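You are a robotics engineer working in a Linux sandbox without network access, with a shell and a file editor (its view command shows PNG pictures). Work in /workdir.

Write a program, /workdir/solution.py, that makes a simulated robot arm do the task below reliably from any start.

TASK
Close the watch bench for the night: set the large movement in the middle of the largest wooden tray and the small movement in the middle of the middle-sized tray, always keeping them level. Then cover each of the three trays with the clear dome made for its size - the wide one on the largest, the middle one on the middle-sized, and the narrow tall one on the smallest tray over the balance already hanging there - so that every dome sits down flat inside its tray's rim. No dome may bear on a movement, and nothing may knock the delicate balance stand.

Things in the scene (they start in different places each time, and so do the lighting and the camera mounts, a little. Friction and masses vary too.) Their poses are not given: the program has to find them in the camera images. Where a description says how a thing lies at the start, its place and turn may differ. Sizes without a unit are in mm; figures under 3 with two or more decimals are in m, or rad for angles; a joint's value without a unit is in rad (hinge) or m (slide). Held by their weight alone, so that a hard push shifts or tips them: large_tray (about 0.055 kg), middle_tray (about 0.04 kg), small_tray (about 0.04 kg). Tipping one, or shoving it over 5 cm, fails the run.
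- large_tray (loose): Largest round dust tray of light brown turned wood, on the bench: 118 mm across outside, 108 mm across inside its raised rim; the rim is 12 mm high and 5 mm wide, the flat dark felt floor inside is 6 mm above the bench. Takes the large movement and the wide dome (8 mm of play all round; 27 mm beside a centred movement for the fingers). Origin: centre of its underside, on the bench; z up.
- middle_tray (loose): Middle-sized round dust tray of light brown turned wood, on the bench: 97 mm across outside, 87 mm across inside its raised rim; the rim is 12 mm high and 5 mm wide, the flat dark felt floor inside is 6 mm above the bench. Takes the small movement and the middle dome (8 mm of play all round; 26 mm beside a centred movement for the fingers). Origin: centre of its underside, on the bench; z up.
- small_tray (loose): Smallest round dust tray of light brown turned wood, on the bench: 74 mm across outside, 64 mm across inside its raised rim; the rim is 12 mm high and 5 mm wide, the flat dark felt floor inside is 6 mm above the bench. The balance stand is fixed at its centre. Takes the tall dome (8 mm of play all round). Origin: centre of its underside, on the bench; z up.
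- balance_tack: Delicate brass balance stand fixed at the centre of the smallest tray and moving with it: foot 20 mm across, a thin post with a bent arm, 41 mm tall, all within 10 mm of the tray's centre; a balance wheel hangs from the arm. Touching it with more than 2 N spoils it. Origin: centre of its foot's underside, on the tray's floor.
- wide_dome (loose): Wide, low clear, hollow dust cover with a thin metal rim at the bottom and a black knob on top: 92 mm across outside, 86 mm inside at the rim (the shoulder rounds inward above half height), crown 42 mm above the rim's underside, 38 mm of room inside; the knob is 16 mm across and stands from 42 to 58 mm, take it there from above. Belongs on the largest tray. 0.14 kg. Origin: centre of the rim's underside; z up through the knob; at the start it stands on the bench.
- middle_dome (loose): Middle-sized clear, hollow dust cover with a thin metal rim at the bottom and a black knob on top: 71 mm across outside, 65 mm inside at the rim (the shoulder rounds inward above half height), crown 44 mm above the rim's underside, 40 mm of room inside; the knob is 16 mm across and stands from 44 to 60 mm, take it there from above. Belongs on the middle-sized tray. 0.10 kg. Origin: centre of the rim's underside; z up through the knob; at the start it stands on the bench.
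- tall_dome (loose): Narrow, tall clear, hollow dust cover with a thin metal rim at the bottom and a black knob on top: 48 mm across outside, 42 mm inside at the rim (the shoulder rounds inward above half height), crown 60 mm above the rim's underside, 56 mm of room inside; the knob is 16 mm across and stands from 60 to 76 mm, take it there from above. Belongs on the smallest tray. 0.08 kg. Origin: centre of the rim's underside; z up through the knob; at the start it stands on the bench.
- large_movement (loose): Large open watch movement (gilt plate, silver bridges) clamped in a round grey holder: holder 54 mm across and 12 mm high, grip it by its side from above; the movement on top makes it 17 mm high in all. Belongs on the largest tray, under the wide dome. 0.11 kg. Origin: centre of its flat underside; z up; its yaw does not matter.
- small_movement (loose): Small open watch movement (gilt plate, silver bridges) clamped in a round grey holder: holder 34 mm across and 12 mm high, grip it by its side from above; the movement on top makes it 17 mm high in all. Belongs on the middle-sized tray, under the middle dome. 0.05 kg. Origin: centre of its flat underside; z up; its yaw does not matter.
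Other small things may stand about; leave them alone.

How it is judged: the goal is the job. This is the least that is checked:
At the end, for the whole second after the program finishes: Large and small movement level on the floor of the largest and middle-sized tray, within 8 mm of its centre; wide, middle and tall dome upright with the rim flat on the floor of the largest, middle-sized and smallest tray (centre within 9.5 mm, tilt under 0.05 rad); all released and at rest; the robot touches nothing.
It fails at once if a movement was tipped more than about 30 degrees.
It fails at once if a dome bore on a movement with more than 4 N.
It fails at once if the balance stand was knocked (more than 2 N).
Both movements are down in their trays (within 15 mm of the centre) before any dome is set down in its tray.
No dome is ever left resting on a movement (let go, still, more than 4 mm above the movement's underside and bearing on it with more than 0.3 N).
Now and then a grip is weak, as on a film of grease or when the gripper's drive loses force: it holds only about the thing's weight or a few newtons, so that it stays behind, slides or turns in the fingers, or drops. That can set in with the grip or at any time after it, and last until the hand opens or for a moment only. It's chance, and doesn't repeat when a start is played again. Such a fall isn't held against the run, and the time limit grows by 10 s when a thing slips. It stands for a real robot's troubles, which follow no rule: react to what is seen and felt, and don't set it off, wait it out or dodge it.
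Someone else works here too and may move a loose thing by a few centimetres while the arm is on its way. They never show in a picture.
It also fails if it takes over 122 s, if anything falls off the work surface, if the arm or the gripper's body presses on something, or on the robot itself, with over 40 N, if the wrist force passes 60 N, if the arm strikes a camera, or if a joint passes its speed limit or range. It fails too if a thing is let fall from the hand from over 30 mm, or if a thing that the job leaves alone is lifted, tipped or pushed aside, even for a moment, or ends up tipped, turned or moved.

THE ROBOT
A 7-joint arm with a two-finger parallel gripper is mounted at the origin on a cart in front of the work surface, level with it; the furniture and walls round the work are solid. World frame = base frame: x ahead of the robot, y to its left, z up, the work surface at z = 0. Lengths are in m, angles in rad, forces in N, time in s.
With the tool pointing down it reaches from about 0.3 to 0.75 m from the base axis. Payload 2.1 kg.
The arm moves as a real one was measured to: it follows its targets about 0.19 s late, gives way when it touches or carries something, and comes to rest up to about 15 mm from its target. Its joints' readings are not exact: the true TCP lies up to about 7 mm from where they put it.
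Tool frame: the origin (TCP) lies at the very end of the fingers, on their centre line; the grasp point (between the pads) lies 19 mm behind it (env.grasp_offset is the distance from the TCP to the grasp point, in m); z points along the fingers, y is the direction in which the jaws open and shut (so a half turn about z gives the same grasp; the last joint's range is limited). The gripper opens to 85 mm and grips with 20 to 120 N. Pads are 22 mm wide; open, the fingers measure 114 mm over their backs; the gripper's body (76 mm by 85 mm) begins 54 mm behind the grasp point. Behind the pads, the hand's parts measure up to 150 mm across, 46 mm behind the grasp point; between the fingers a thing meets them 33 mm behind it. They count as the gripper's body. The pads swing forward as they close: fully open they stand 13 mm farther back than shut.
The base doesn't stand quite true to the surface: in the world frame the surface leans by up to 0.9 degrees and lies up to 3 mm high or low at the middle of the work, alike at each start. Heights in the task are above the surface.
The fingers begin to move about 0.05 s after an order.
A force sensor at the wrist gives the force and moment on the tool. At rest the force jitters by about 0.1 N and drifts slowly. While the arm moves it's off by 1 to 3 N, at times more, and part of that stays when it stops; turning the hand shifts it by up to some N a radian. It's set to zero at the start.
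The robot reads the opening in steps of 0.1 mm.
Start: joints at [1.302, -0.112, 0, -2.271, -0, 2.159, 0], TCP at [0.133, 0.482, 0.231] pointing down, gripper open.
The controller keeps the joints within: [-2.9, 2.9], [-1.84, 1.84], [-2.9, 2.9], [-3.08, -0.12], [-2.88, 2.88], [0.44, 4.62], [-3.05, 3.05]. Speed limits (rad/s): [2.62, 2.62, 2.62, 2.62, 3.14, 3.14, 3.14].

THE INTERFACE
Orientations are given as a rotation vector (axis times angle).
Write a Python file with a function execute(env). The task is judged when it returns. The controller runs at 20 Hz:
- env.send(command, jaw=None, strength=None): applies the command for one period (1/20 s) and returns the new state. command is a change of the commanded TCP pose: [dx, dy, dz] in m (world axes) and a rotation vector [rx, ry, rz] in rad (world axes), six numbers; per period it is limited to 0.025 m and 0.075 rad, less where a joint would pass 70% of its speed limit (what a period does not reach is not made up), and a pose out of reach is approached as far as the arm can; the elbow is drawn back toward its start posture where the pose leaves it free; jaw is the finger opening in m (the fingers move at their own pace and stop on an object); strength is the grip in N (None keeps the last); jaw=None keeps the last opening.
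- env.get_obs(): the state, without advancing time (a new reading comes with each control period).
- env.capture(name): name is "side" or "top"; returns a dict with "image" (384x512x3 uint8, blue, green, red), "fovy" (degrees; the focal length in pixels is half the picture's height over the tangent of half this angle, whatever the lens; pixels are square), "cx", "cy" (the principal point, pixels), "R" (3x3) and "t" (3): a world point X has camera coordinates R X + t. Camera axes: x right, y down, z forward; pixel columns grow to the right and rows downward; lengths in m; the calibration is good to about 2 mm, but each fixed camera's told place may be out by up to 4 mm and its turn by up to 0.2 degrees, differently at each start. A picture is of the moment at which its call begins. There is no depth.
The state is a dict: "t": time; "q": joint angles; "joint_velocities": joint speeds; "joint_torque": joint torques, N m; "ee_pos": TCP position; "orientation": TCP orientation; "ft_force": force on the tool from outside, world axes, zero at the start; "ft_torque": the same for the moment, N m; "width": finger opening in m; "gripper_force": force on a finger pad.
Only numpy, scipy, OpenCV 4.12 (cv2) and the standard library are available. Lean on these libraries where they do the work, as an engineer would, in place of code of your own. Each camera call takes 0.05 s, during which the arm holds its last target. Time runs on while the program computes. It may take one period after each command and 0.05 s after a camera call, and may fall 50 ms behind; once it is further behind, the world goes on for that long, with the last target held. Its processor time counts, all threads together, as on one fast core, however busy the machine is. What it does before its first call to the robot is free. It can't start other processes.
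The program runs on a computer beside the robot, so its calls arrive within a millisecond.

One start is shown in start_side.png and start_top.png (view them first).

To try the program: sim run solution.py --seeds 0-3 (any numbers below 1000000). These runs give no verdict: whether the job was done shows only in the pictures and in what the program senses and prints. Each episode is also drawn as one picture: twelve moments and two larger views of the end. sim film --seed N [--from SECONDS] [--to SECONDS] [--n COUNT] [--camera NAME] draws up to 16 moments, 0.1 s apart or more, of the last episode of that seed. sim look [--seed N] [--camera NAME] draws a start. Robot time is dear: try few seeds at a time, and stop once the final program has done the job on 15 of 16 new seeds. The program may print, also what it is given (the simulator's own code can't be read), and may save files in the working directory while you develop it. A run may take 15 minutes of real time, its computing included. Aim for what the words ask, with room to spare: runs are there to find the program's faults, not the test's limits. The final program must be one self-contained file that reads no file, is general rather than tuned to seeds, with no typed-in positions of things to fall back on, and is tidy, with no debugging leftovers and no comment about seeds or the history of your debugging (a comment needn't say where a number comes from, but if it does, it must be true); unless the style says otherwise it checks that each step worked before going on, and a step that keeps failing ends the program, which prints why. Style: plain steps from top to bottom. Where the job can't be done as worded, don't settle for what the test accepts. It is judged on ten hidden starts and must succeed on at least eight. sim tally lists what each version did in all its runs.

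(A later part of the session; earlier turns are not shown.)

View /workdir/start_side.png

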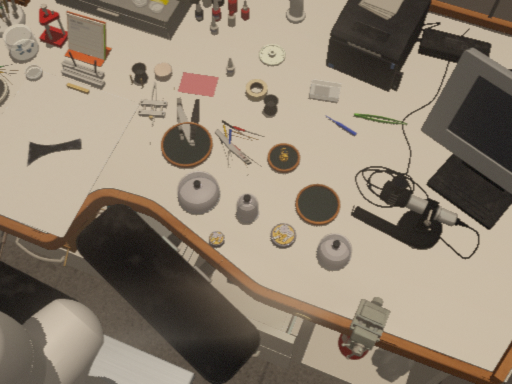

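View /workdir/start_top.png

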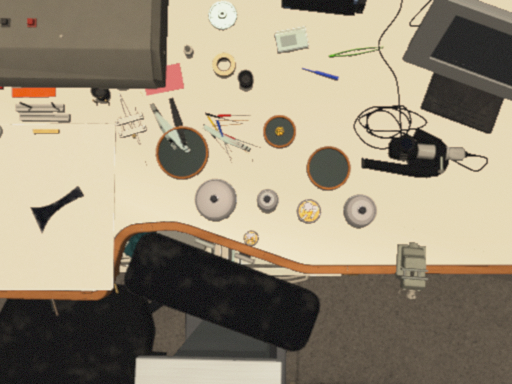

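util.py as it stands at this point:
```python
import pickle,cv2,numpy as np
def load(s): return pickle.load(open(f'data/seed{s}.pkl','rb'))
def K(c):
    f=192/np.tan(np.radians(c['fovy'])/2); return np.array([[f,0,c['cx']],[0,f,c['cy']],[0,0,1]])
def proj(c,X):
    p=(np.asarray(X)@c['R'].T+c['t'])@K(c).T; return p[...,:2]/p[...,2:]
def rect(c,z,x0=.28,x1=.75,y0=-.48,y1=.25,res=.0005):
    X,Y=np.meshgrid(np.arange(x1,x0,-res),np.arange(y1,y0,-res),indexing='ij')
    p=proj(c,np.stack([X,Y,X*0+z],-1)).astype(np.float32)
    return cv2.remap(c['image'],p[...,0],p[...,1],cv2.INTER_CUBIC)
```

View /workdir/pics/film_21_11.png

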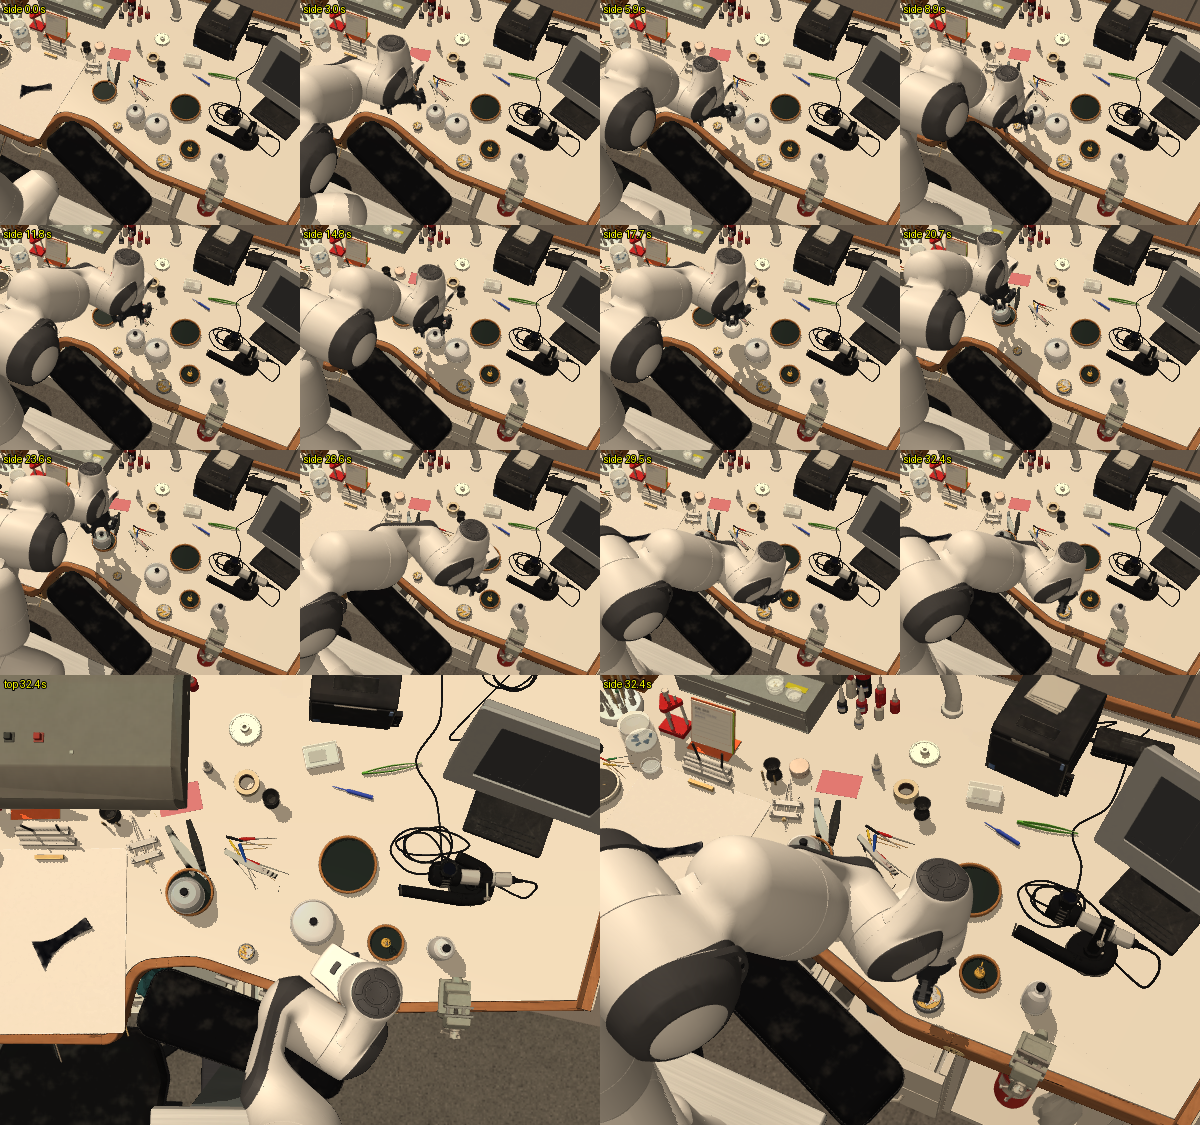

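```bash
cd /workdir; python3 - <<'E'
from util import *
d=load(11)
rows=[]
for cam in('top','side'):
  c=d[cam];o=[0,0] if cam=='top' else [.008,.003]
  rows.append(np.hstack([rect(c,z,x+o[0]-.05,x+o[0]+.0499,y+o[1]-.05,y+o[1]+.0499,.00025) for x,y,z in[(.452,-.0255,.012),(.394,-.236,.012),(.4725,-.302,.012),(.4625,-.41,.04)]]))
log,pics=pickle.load(open('data/probe2.pkl','rb'))
ims=[]
for i in (5,13,14,15):
    p=pics[i];c=p[3];u,v=proj(c,p[1]['ee_pos'])
    im=cv2.getRectSubPix(c['image'],(50,50),(round(u),round(v)));ims.append(cv2.resize(np.clip(im*1.3,0,255).astype(np.uint8),None,fx=8,fy=8,interpolation=cv2.INTER_CUBIC))
rows.append(np.hstack(ims))
cv2.imwrite('pics/r.png',np.vstack(rows))
E
```

View /workdir/pics/r.png

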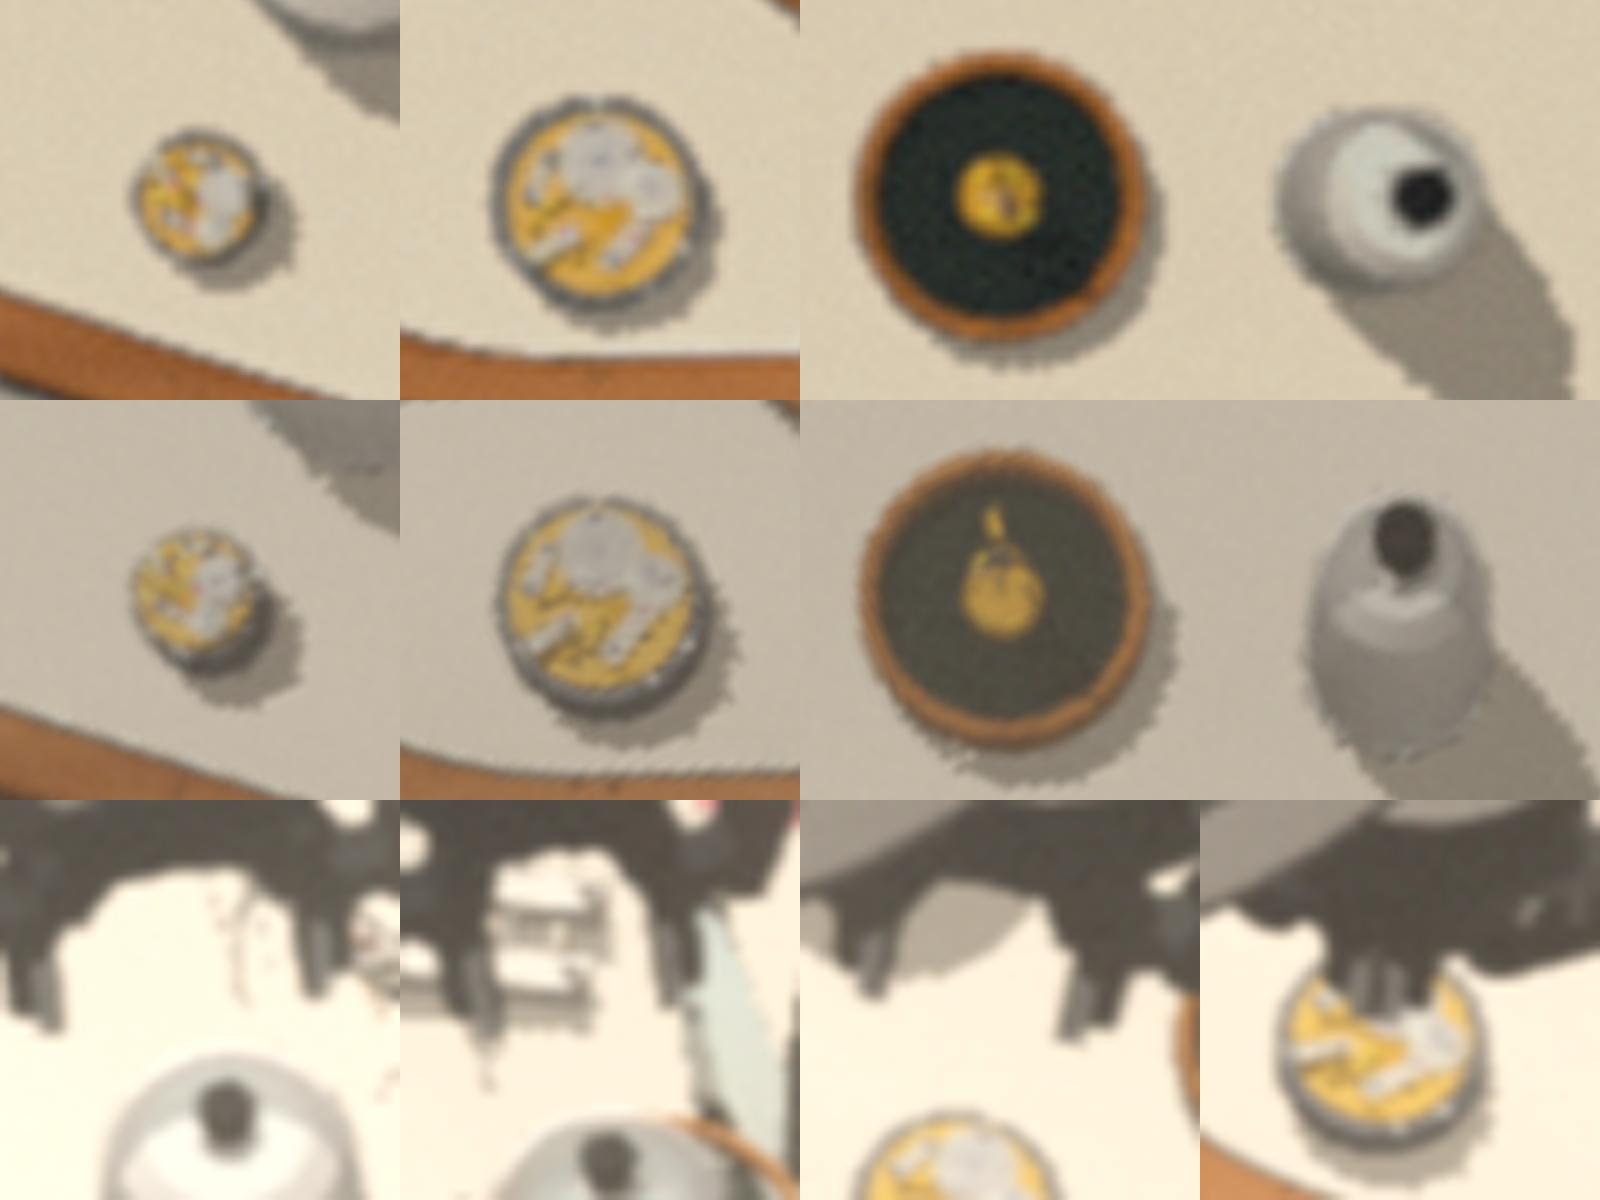

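```bash
cd /workdir; cat > part_vision.py <<'E'
"""Close the watch bench: movements into their trays, then a dome over each tray.

Things are found by matching pictures of them, drawn from their dimensions, against the
camera images. Their places are kept as the side camera sees them, because that camera
still sees the work with the hand above it. Touching the bench and sighting the
fingertips tie those places to the arm's own readings. Lengths are in metres.
"""
from dataclasses import dataclass
from itertools import permutations

import cv2
import numpy as np
from scipy.spatial.transform import Rotation

cv2.setNumThreads(1)

PERIOD = 0.05
REACH = (0.30, 0.75)        # distances from the base at which the hand can work
FLOOR = 0.006               # a tray's floor above the bench
RIM_WIDTH = 0.005
HOLDER_HEIGHT = 0.012
KNOB = 0.016                # a knob's width and height
STAND_RADIUS, STAND_TOP = 0.010, 0.047
PAD_HALF_WIDTH, FINGER_THICKNESS = 0.011, 0.0145
MIN_SCORE = {"tray": 0.5, "movement": 0.5, "dome": 0.7}


class StepFailed(Exception):
    """A step did not have the effect it should have had."""


@dataclass(eq=False)
class Thing:
    name: str
    kind: str
    radius: float
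    height: float
    xy: np.ndarray = None   # centre, as the side camera sees it
    base: float = 0.0       # underside above the bench


def distance(a, b):
    return np.linalg.norm(np.asarray(a) - b, axis=-1)


def finger_setback(width):
    """How far the fingertips stand behind the TCP: they swing on a link as they open."""
    return 0.0572 - np.sqrt(0.0575 ** 2 - (width / 2 - 0.0055) ** 2)


# ---------------------------------------------------------------- seeing

def cylinder(radius, bottom, top):
    angles = np.linspace(0, 2 * np.pi, 48, endpoint=False)
    return np.array([[radius * np.cos(a), radius * np.sin(a), z]
                     for a in angles for z in (bottom, top)])


def box(xs, ys, zs):
    return np.array([[x, y, z] for x in xs for y in ys for z in zs])


class View:
    """One camera picture, with its colours taken relative to the bench's."""

    def __init__(self, shot, white=None):
        image = shot["image"].astype(np.float32)
        focal = image.shape[0] / 2 / np.tan(np.radians(shot["fovy"]) / 2)
        lens = np.array([[focal, 0, shot["cx"]], [0, focal, shot["cy"]], [0, 0, 1]])
        self.projection = lens @ np.c_[shot["R"], shot["t"]]
        self.eye = -shot["R"].T @ shot["t"]
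        if white is None:
            sample = image[::4, ::4].reshape(-1, 3)
            brightness = sample.sum(axis=1)
            white = np.median(sample[brightness > np.median(brightness)], axis=0)
        self.white = white
        blue, green, red = cv2.split(image / white.astype(np.float32))
        self.light = (green + red) / 2
        self.wood = (2 * red - green - blue) / (red + green + blue + 0.5)
        self.gilt = (green - blue) / (red + green + blue + 0.5)

    def slant(self, xy, z=0.0):
        """Sideways travel of the line of sight through a point, per unit of height."""
        return (self.eye[:2] - xy) / (self.eye[2] - z)

    def flatten(self, channel, xy, z, half, step):
        """The channel on a level square grid around xy at height z; rows run along x."""
        corner = xy - half * step
        grid = np.array([[0, step, corner[0]], [step, 0, corner[1]], [0, 0, z], [0, 0, 1]])
        return cv2.warpPerspective(channel, self.projection @ grid, (2 * half + 1,) * 2,
                                   flags=cv2.INTER_CUBIC | cv2.WARP_INVERSE_MAP,
                                   borderMode=cv2.BORDER_REPLICATE)

    def draw(self, parts, xy, z, step):
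        """Template and mask of convex parts, painted in order as seen from this camera.

        A part is (corner points relative to xy and z, shade); shade None masks it out.
        """
        slant = self.slant(xy, z)
        outlines = [(points[:, :2] - points[:, 2:] * slant) / step for points, _ in parts]
        half = int(max(np.abs(outline).max() for outline in outlines)) + 2
        fine, size = 3, 2 * half + 1
        canvas = np.zeros((size * fine, size * fine, 2), np.float32)
        for outline, (_, shade) in zip(outlines, parts):
            pixels = np.round((outline[:, ::-1] + half) * fine + 1).astype(np.int32)
            cv2.fillConvexPoly(canvas, cv2.convexHull(pixels), (0, 0) if shade is None else (shade, 1))
        canvas = cv2.resize(canvas, (size, size), interpolation=cv2.INTER_AREA)
        shades, cover = cv2.split(cv2.GaussianBlur(canvas, (0, 0), 0.0012 / step))
        return shades / np.maximum(cover, 1e-3), (cover > 0.5).astype(np.float32)

    def match(self, channel, parts, xy, z, reach, step):
        """Correlation with the drawn parts for each grid place within reach of xy."""
        template, mask = self.draw(parts, xy, z, step)
        patch = self.flatten(channel, xy, z, len(mask) // 2 + round(reach / step), step)
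        scores = cv2.matchTemplate(patch, template, cv2.TM_CCOEFF_NORMED, mask=mask)
        return np.nan_to_num(scores, posinf=0, neginf=0)

    def scores(self, thing, xy, reach, step):
        """How well the thing fits the picture at each grid place within reach of xy."""
        r = thing.radius
        if thing.kind == "tray":
            parts = [(cylinder(r + 0.005, -thing.height, 0), 0),
                     (cylinder(r, -thing.height, 0), 0.6), (cylinder(r, 0, 0), 1),
                     (cylinder(r - RIM_WIDTH, 0, 0), 0), (cylinder(r - 0.012, 0, 0), None)]
            return self.match(self.wood, parts, xy, thing.height, reach, step)
        if thing.kind == "movement":
            z = thing.base + HOLDER_HEIGHT
            around, plate = cylinder(r + 0.004, -HOLDER_HEIGHT, 0), cylinder(r - 0.0035, 0, 0.002)
            holder = cylinder(r, -HOLDER_HEIGHT, 0)
            on_bench, on_felt = (self.match(self.light, [(around, ground), (holder, 0.45), (plate, 0.9)],
                                            xy, z, reach, step) for ground in (0.9, 0.25))
            gilt = self.match(self.gilt, [(around, 0), (plate, 1)], xy, z, reach, step)
            return 0.6 * np.maximum(on_bench, on_felt) + 0.4 * gilt
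        parts = [(cylinder(0.85 * KNOB, -0.003, 0.003), 1), (cylinder(KNOB / 2, -0.003, 0.003), 0)]
        return self.match(self.light, parts, xy, thing.base + thing.height - 0.006, reach, step)

    def outline_score(self, dome, xy):
        """How well the dome's wall fits the picture around a knob at xy."""
        wall = (dome.height - KNOB) / 2
        parts = [(cylinder(dome.radius + grow, 0, wall), shade)
                 for grow, shade in ((0.004, 1), (0, 0), (-0.004, None))]
        return np.abs(self.match(self.light, parts, xy, dome.base, 0.001, 0.001)).max()

    def locate(self, thing, near, reach, avoid=()):
        """The thing's best place within reach of near, away from the places to avoid."""
        step = 0.001 if reach < 0.1 else 0.002
        scores = self.scores(thing, near, reach, step)
        places = grid_places(scores, near, step)
        for xy in avoid:
            scores[distance(places, xy) < 0.02] = 0
        best = np.unravel_index(scores.argmax(), scores.shape)
        return places[best], scores[best]


def grid_places(scores, centre, step):
    return centre + (np.moveaxis(np.indices(scores.shape), 0, -1) - len(scores) // 2) * step


def peaks(scores, places, least, count):
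    """The places of the highest local maxima within the arm's reach."""
    radius = distance(places, 0)
    found = (scores == cv2.dilate(scores, np.ones((11, 11)))) & (scores > least)
    found &= (radius > REACH[0]) & (radius < REACH[1])
    return places[found][np.argsort(-scores[found])[:count]]

E
cat > tv.py <<'E'
from part_vision import *
import util,time
def things():
    return ([Thing('LT','tray',.059,.012),Thing('MT','tray',.0485,.012),Thing('ST','tray',.037,.012)],
     [Thing('LM','movement',.027,.017),Thing('SM','movement',.017,.017)],
     [Thing('WD','dome',.046,.058),Thing('MD','dome',.0355,.06),Thing('TD','dome',.024,.076)])
np.set_printoptions(precision=2,suppress=True,linewidth=200)
res=[]
for s in range(20):
    d=util.load(s);t0=time.process_time();top,side=View(d['top']),View(d['side'])
    T,M,D=things();c=np.array([.5,-.13]);out=[];P=[]
    for t in T+M:
        sc=top.scores(t,c,.4,.002);pk=peaks(sc,grid_places(sc,c,.002),.2,3)
        r=[top.locate(t,p,.005) for p in pk];q=[side.locate(t,p,.016) for p in pk]
        out.append('%s %.2f/%.2f (%.2f/%.2f)'%(t.name,r[0][1],q[0][1],r[1][1] if len(r)>1 else 0,q[1][1] if len(r)>1 else 0));P.append((r[0][0],q[0][0],.012))
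    sc=top.scores(D[1],c,.4,.002);pk=peaks(sc,grid_places(sc,c,.002),.6,6)
    tab=[]
    for p in pk:
        row=[]
        for t in D:
            xy,a=top.locate(t,p,.008);x2,b=side.locate(t,xy,.016);row.append((xy,x2,a,b,top.outline_score(t,xy),side.outline_score(t,x2)))
        tab.append(row)
    S=np.array([[sum(e[2:5]) for e in r] for r in tab])
    best=max(permutations(range(len(pk)),3),key=lambda p:S[p,range(3)].sum())
    for j,i in enumerate(best):P.append((tab[i][j][0],tab[i][j][1],D[j].height))
    print(s,' '.join(out),'%.2fs'%(time.process_time()-t0))
    print('    ',best,[np.array([r[1][2],r[1][3]]+[e[4] for e in r]) for r in tab][:5])
    A=np.array([[1,*p[0]] for p in P]);B=np.array([p[1]-p[0] for p in P])*1e3
    res.append(B-A@np.linalg.lstsq(A,B,rcond=None)[0]);print('    ',B.mean(0),np.abs(B).max())
res=np.array(res);print(res.mean(0).T,res.std(0).T)
E
python3 tv.py
```

```text
0 LT 0.82/0.67 (0.21/0.32) MT 0.76/0.67 (0.49/0.25) ST 0.78/0.65 (0.29/0.18) LM 0.67/0.67 (0.44/0.16) SM 0.76/0.79 (0.66/0.68) 3.84s
     (0, 2, 1) [array([0.98, 0.96, 0.82, 0.5 , 0.2 ], dtype=float32), array([0.98, 0.95, 0.04, 0.1 , 0.59], dtype=float32), array([0.97, 0.96, 0.05, 0.78, 0.66], dtype=float32), array([0.75, 0.52, 0.09, 0.06, 0.21], dtype=float32), array([0.67, 0.48, 0.08, 0.1 , 0.12], dtype=float32)]
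     [-8.88  1.5 ] 11.00000000000001
1 LT 0.74/0.67 (0.23/0.39) MT 0.78/0.69 (0.64/0.29) ST 0.76/0.65 (0.37/0.23) LM 0.64/0.64 (0.46/0.20) SM 0.73/0.78 (0.59/0.65) 3.56s
     (0, 1, 2) [array([0.98, 0.96, 0.76, 0.62, 0.27], dtype=float32), array([0.98, 0.96, 0.08, 0.78, 0.48], dtype=float32), array([0.91, 0.96, 0.02, 0.29, 0.7 ], dtype=float32), array([0.72, 0.75, 0.06, 0.07, 0.19], dtype=float32), array([0.71, 0.45, 0.03, 0.05, 0.24], dtype=float32)]
     [ 2.13 -8.  ] 9.000000000000007
2 LT 0.75/0.66 (0.26/0.29) MT 0.77/0.72 (0.34/0.15) ST 0.80/0.73 (0.29/0.25) LM 0.67/0.70 (0.42/0.34) SM 0.75/0.76 (0.59/0.64) 3.56s
     (0, 1, 2) [array([0.98, 0.95, 0.47, 0.5 , 0.28], dtype=float32), array([0.97, 0.94, 0.28, 0.55, 0.66], dtype=float32), array([0.96, 0.92, 0.18, 0.08, 0.59], dtype=float32), array([0.69, 0.61, 0.05, 0.1 , 0.09], dtype=float32), array([0.7 , 0.74, 0.05, 0.04, 0.2 ], dtype=float32)]
     [-0.63  4.5 ] 6.000000000000005
3 LT 0.81/0.69 (0.23/0.26) MT 0.83/0.72 (0.43/0.20) ST 0.80/0.65 (0.33/0.39) LM 0.66/0.64 (0.45/0.45) SM 0.72/0.80 (0.55/0.49) 3.53s
     (2, 0, 1) [array([0.98, 0.95, 0.01, 0.97, 0.53], dtype=float32), array([0.98, 0.93, 0.03, 0.01, 0.98], dtype=float32), array([0.98, 0.94, 0.95, 0.78, 0.54], dtype=float32), array([0.77, 0.72, 0.06, 0.06, 0.21], dtype=float32), array([0.75, 0.44, 0.05, 0.13, 0.17], dtype=float32)]
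     [-0.13  0.13] 1.0000000000000009
4 LT 0.67/0.70 (0.25/0.21) MT 0.71/0.73 (0.32/0.40) ST 0.74/0.76 (0.35/0.30) LM 0.75/0.76 (0.48/0.36) SM 0.74/0.78 (0.72/0.74) 3.57s
     (1, 2, 0) [array([0.97, 0.92, 0.11, 0.11, 0.95], dtype=float32), array([0.97, 0.96, 0.96, 0.57, 0.11], dtype=float32), array([0.97, 0.94, 0.11, 0.96, 0.44], dtype=float32), array([0.72, 0.75, 0.05, 0.06, 0.19], dtype=float32), array([0.65, 0.57, 0.05, 0.05, 0.11], dtype=float32)]
     [ 0.75 -2.  ] 3.0000000000000027
5 LT 0.69/0.69 (0.23/0.20) MT 0.69/0.67 (0.37/0.32) ST 0.72/0.70 (0.47/0.49) LM 0.71/0.75 (0.40/0.35) SM 0.72/0.73 (0.70/0.75) 3.52s
     (1, 0, 2) [array([0.99, 0.95, 0.23, 0.9 , 0.42], dtype=float32), array([0.98, 0.97, 0.95, 0.53, 0.05], dtype=float32), array([0.95, 0.93, 0.22, 0.11, 0.89], dtype=float32), array([0.73, 0.73, 0.09, 0.08, 0.17], dtype=float32), array([0.69, 0.42, 0.06, 0.2 , 0.08], dtype=float32)]
     [-0.88  0.38] 2.0000000000000018
6 LT 0.83/0.71 (0.23/0.20) MT 0.85/0.69 (0.30/0.38) ST 0.84/0.73 (0.46/0.32) LM 0.74/0.77 (0.49/0.30) SM 0.69/0.73 (0.68/0.74) 3.56s
     (0, 1, 2) [array([0.98, 0.97, 0.94, 0.6 , 0.1 ], dtype=float32), array([0.97, 0.94, 0.13, 0.9 , 0.4 ], dtype=float32), array([0.98, 0.93, 0.21, 0.19, 0.89], dtype=float32), array([0.74, 0.73, 0.07, 0.07, 0.16], dtype=float32), array([0.67, 0.43, 0.12, 0.19, 0.1 ], dtype=float32)]
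     [2.   3.38] 4.0000000000000036
7 LT 0.77/0.71 (0.24/0.20) MT 0.75/0.81 (0.29/0.26) ST 0.76/0.79 (0.30/0.34) LM 0.75/0.72 (0.40/0.31) SM 0.74/0.76 (0.69/0.71) 3.56s
     (1, 2, 0) [array([0.98, 0.92, 0.07, 0.04, 0.95], dtype=float32), array([0.98, 0.98, 0.95, 0.45, 0.25], dtype=float32), array([0.98, 0.95, 0.04, 0.96, 0.47], dtype=float32), array([0.73, 0.55, 0.04, 0.07, 0.18], dtype=float32), array([0.65, 0.49, 0.05, 0.07, 0.11], dtype=float32)]
     [-4.25  1.25] 5.000000000000004
8 LT 0.71/0.75 (0.23/0.19) MT 0.77/0.80 (0.39/0.33) ST 0.76/0.78 (0.59/0.41) LM 0.66/0.73 (0.42/0.36) SM 0.68/0.74 (0.61/0.70) 3.52s
     (1, 0, 2) [array([0.97, 0.93, 0.22, 0.95, 0.27], dtype=float32), array([0.98, 0.96, 0.9 , 0.55, 0.1 ], dtype=float32), array([0.92, 0.96, 0.06, 0.2 , 0.95], dtype=float32), array([0.71, 0.76, 0.12, 0.09, 0.19], dtype=float32), array([0.69, 0.41, 0.04, 0.08, 0.24], dtype=float32)]
     [ 0.63 -6.  ] 7.000000000000006
9 LT 0.77/0.76 (0.23/0.21) MT 0.78/0.75 (0.33/0.39) ST 0.80/0.74 (0.35/0.35) LM 0.74/0.75 (0.42/0.38) SM 0.73/0.74 (0.62/0.73) 3.55s
     (0, 1, 2) [array([0.97, 0.96, 0.87, 0.55, 0.2 ], dtype=float32), array([0.97, 0.92, 0.27, 0.82, 0.44], dtype=float32), array([0.97, 0.89, 0.03, 0.09, 0.78], dtype=float32), array([0.72, 0.51, 0.11, 0.09, 0.18], dtype=float32), array([0.7 , 0.42, 0.07, 0.21, 0.09], dtype=float32)]
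     [-10.75   3.38] 11.00000000000001
10 LT 0.82/0.74 (0.25/0.19) MT 0.80/0.73 (0.47/0.33) ST 0.79/0.72 (0.46/0.33) LM 0.67/0.63 (0.41/0.18) SM 0.74/0.78 (0.62/0.64) 3.53s
     (0, 1, 2) [array([0.98, 0.98, 0.87, 0.5 , 0.28], dtype=float32), array([0.98, 0.98, 0.15, 0.9 , 0.83], dtype=float32), array([0.95, 0.94, 0.14, 0.06, 0.9 ], dtype=float32), array([0.73, 0.6 , 0.05, 0.07, 0.19], dtype=float32), array([0.7 , 0.41, 0.05, 0.12, 0.16], dtype=float32)]
     [-3.13  3.75] 5.000000000000004
11 LT 0.69/0.76 (0.25/0.28) MT 0.78/0.84 (0.29/0.27) ST 0.74/0.80 (0.30/0.18) LM 0.63/0.66 (0.44/0.37) SM 0.76/0.70 (0.58/0.68) 3.53s
     (0, 1, 2) [array([0.98, 0.95, 0.37, 0.41, 0.16], dtype=float32), array([0.97, 0.92, 0.06, 0.52, 0.28], dtype=float32), array([0.93, 0.95, 0.05, 0.05, 0.57], dtype=float32), array([0.73, 0.73, 0.12, 0.06, 0.19], dtype=float32), array([0.7 , 0.65, 0.08, 0.11, 0.05], dtype=float32)]
     [9. 3.] 10.000000000000009
12 LT 0.74/0.66 (0.24/0.20) MT 0.76/0.69 (0.32/0.37) ST 0.75/0.65 (0.36/0.35) LM 0.72/0.73 (0.40/0.35) SM 0.73/0.80 (0.64/0.72) 3.55s
     (1, 0, 2) [array([0.97, 0.93, 0.26, 0.94, 0.47], dtype=float32), array([0.97, 0.93, 0.91, 0.59, 0.14], dtype=float32), array([0.89, 0.93, 0.03, 0.18, 0.85], dtype=float32), array([0.72, 0.51, 0.08, 0.07, 0.18], dtype=float32), array([0.71, 0.47, 0.07, 0.22, 0.12], dtype=float32)]
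     [-4.  0.] 6.000000000000005
13 LT 0.85/0.69 (0.28/0.39) MT 0.85/0.72 (0.31/0.37) ST 0.85/0.66 (0.33/0.35) LM 0.72/0.70 (0.41/0.16) SM 0.72/0.78 (0.68/0.69) 3.50s
     (0, 2, 1) [array([0.98, 0.96, 0.96, 0.73, 0.54], dtype=float32), array([0.95, 0.97, 0.24, 0.28, 0.85], dtype=float32), array([0.99, 0.96, 0.26, 0.93, 0.88], dtype=float32), array([0.72, 0.54, 0.08, 0.06, 0.2 ], dtype=float32), array([0.68, 0.4 , 0.06, 0.13, 0.05], dtype=float32)]
     [-6.38 -1.  ] 7.000000000000006
14 LT 0.77/0.64 (0.31/0.32) MT 0.78/0.67 (0.33/0.26) ST 0.77/0.64 (0.30/0.20) LM 0.65/0.63 (0.41/0.38) SM 0.79/0.76 (0.62/0.63) 3.57s
     (0, 1, 2) [array([0.97, 0.98, 0.65, 0.53, 0.24], dtype=float32), array([0.98, 0.97, 0.05, 0.71, 0.78], dtype=float32), array([0.96, 0.96, 0.05, 0.19, 0.62], dtype=float32), array([0.71, 0.7 , 0.08, 0.07, 0.2 ], dtype=float32), array([0.68, 0.62, 0.04, 0.07, 0.1 ], dtype=float32)]
     [-0.13 -5.13] 6.000000000000005
15 LT 0.79/0.63 (0.25/0.17) MT 0.82/0.66 (0.31/0.37) ST 0.82/0.68 (0.42/0.47) LM 0.72/0.78 (0.46/0.39) SM 0.68/0.78 (0.66/0.74) 3.54s
     (1, 0, 2) [array([0.98, 0.93, 0.19, 0.91, 0.43], dtype=float32), array([0.98, 0.96, 0.93, 0.5 , 0.04], dtype=float32), array([0.86, 0.92, 0.04, 0.12, 0.89], dtype=float32), array([0.71, 0.63, 0.08, 0.07, 0.17], dtype=float32), array([0.64, 0.39, 0.07, 0.03, 0.05], dtype=float32)]
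     [-4.   -2.13] 6.000000000000005
16 LT 0.74/0.70 (0.24/0.17) MT 0.77/0.73 (0.30/0.38) ST 0.76/0.72 (0.44/0.39) LM 0.76/0.74 (0.41/0.33) SM 0.74/0.75 (0.69/0.74) 3.50s
     (0, 1, 2) [array([0.97, 0.96, 0.91, 0.54, 0.14], dtype=float32), array([0.99, 0.94, 0.24, 0.89, 0.42], dtype=float32), array([0.92, 0.93, 0.05, 0.05, 0.81], dtype=float32), array([0.71, 0.75, 0.09, 0.08, 0.17], dtype=float32), array([0.71, 0.42, 0.06, 0.22, 0.1 ], dtype=float32)]
     [2.13 0.13] 3.0000000000000027
17 LT 0.79/0.67 (0.24/0.15) MT 0.82/0.72 (0.32/0.38) ST 0.82/0.74 (0.29/0.36) LM 0.67/0.71 (0.46/0.40) SM 0.73/0.74 (0.63/0.68) 3.52s
     (1, 0, 2) [array([0.98, 0.94, 0.1 , 0.84, 0.49], dtype=float32), array([0.99, 0.94, 0.89, 0.55, 0.27], dtype=float32), array([0.89, 0.94, 0.02, 0.14, 0.85], dtype=float32), array([0.71, 0.7 , 0.06, 0.07, 0.19], dtype=float32), array([0.68, 0.45, 0.03, 0.05, 0.23], dtype=float32)]
     [-0.13 -6.  ] 7.000000000000006
18 LT 0.68/0.64 (0.28/0.35) MT 0.77/0.72 (0.28/0.37) ST 0.73/0.69 (0.33/0.28) LM 0.63/0.66 (0.47/0.37) SM 0.74/0.75 (0.63/0.64) 3.55s
     (2, 0, 1) [array([0.98, 0.97, 0.1 , 0.8 , 0.49], dtype=float32), array([0.96, 0.97, 0.02, 0.03, 0.85], dtype=float32), array([0.97, 0.97, 0.95, 0.71, 0.18], dtype=float32), array([0.76, 0.72, 0.1 , 0.07, 0.2 ], dtype=float32), array([0.67, 0.5 , 0.1 , 0.12, 0.12], dtype=float32)]
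     [-3.38 -0.88] 4.0000000000000036
19 LT 0.72/0.65 (0.25/0.17) MT 0.80/0.68 (0.34/0.39) ST 0.73/0.63 (0.31/0.36) LM 0.69/0.68 (0.43/0.37) SM 0.73/0.79 (0.64/0.67) 3.53s
     (0, 1, 2) [array([0.98, 0.98, 0.93, 0.51, 0.26], dtype=float32), array([0.98, 0.95, 0.07, 0.94, 0.57], dtype=float32), array([0.98, 0.95, 0.07, 0.13, 0.94], dtype=float32), array([0.73, 0.78, 0.11, 0.07, 0.18], dtype=float32), array([0.69, 0.44, 0.08, 0.21, 0.08], dtype=float32)]
     [-1.  -3.5] 4.0000000000000036
[[-0.33 -0.27 -0.37  0.48  0.92 -0.18  0.08 -0.32]
 [-0.1  -0.24 -0.39  0.1   0.6  -0.08  0.17 -0.06]] [[0.39 0.26 0.72 0.41 0.97 0.41 0.41 0.38]
 [0.23 0.39 0.47 0.48 0.68 0.22 0.44 0.4 ]]
```

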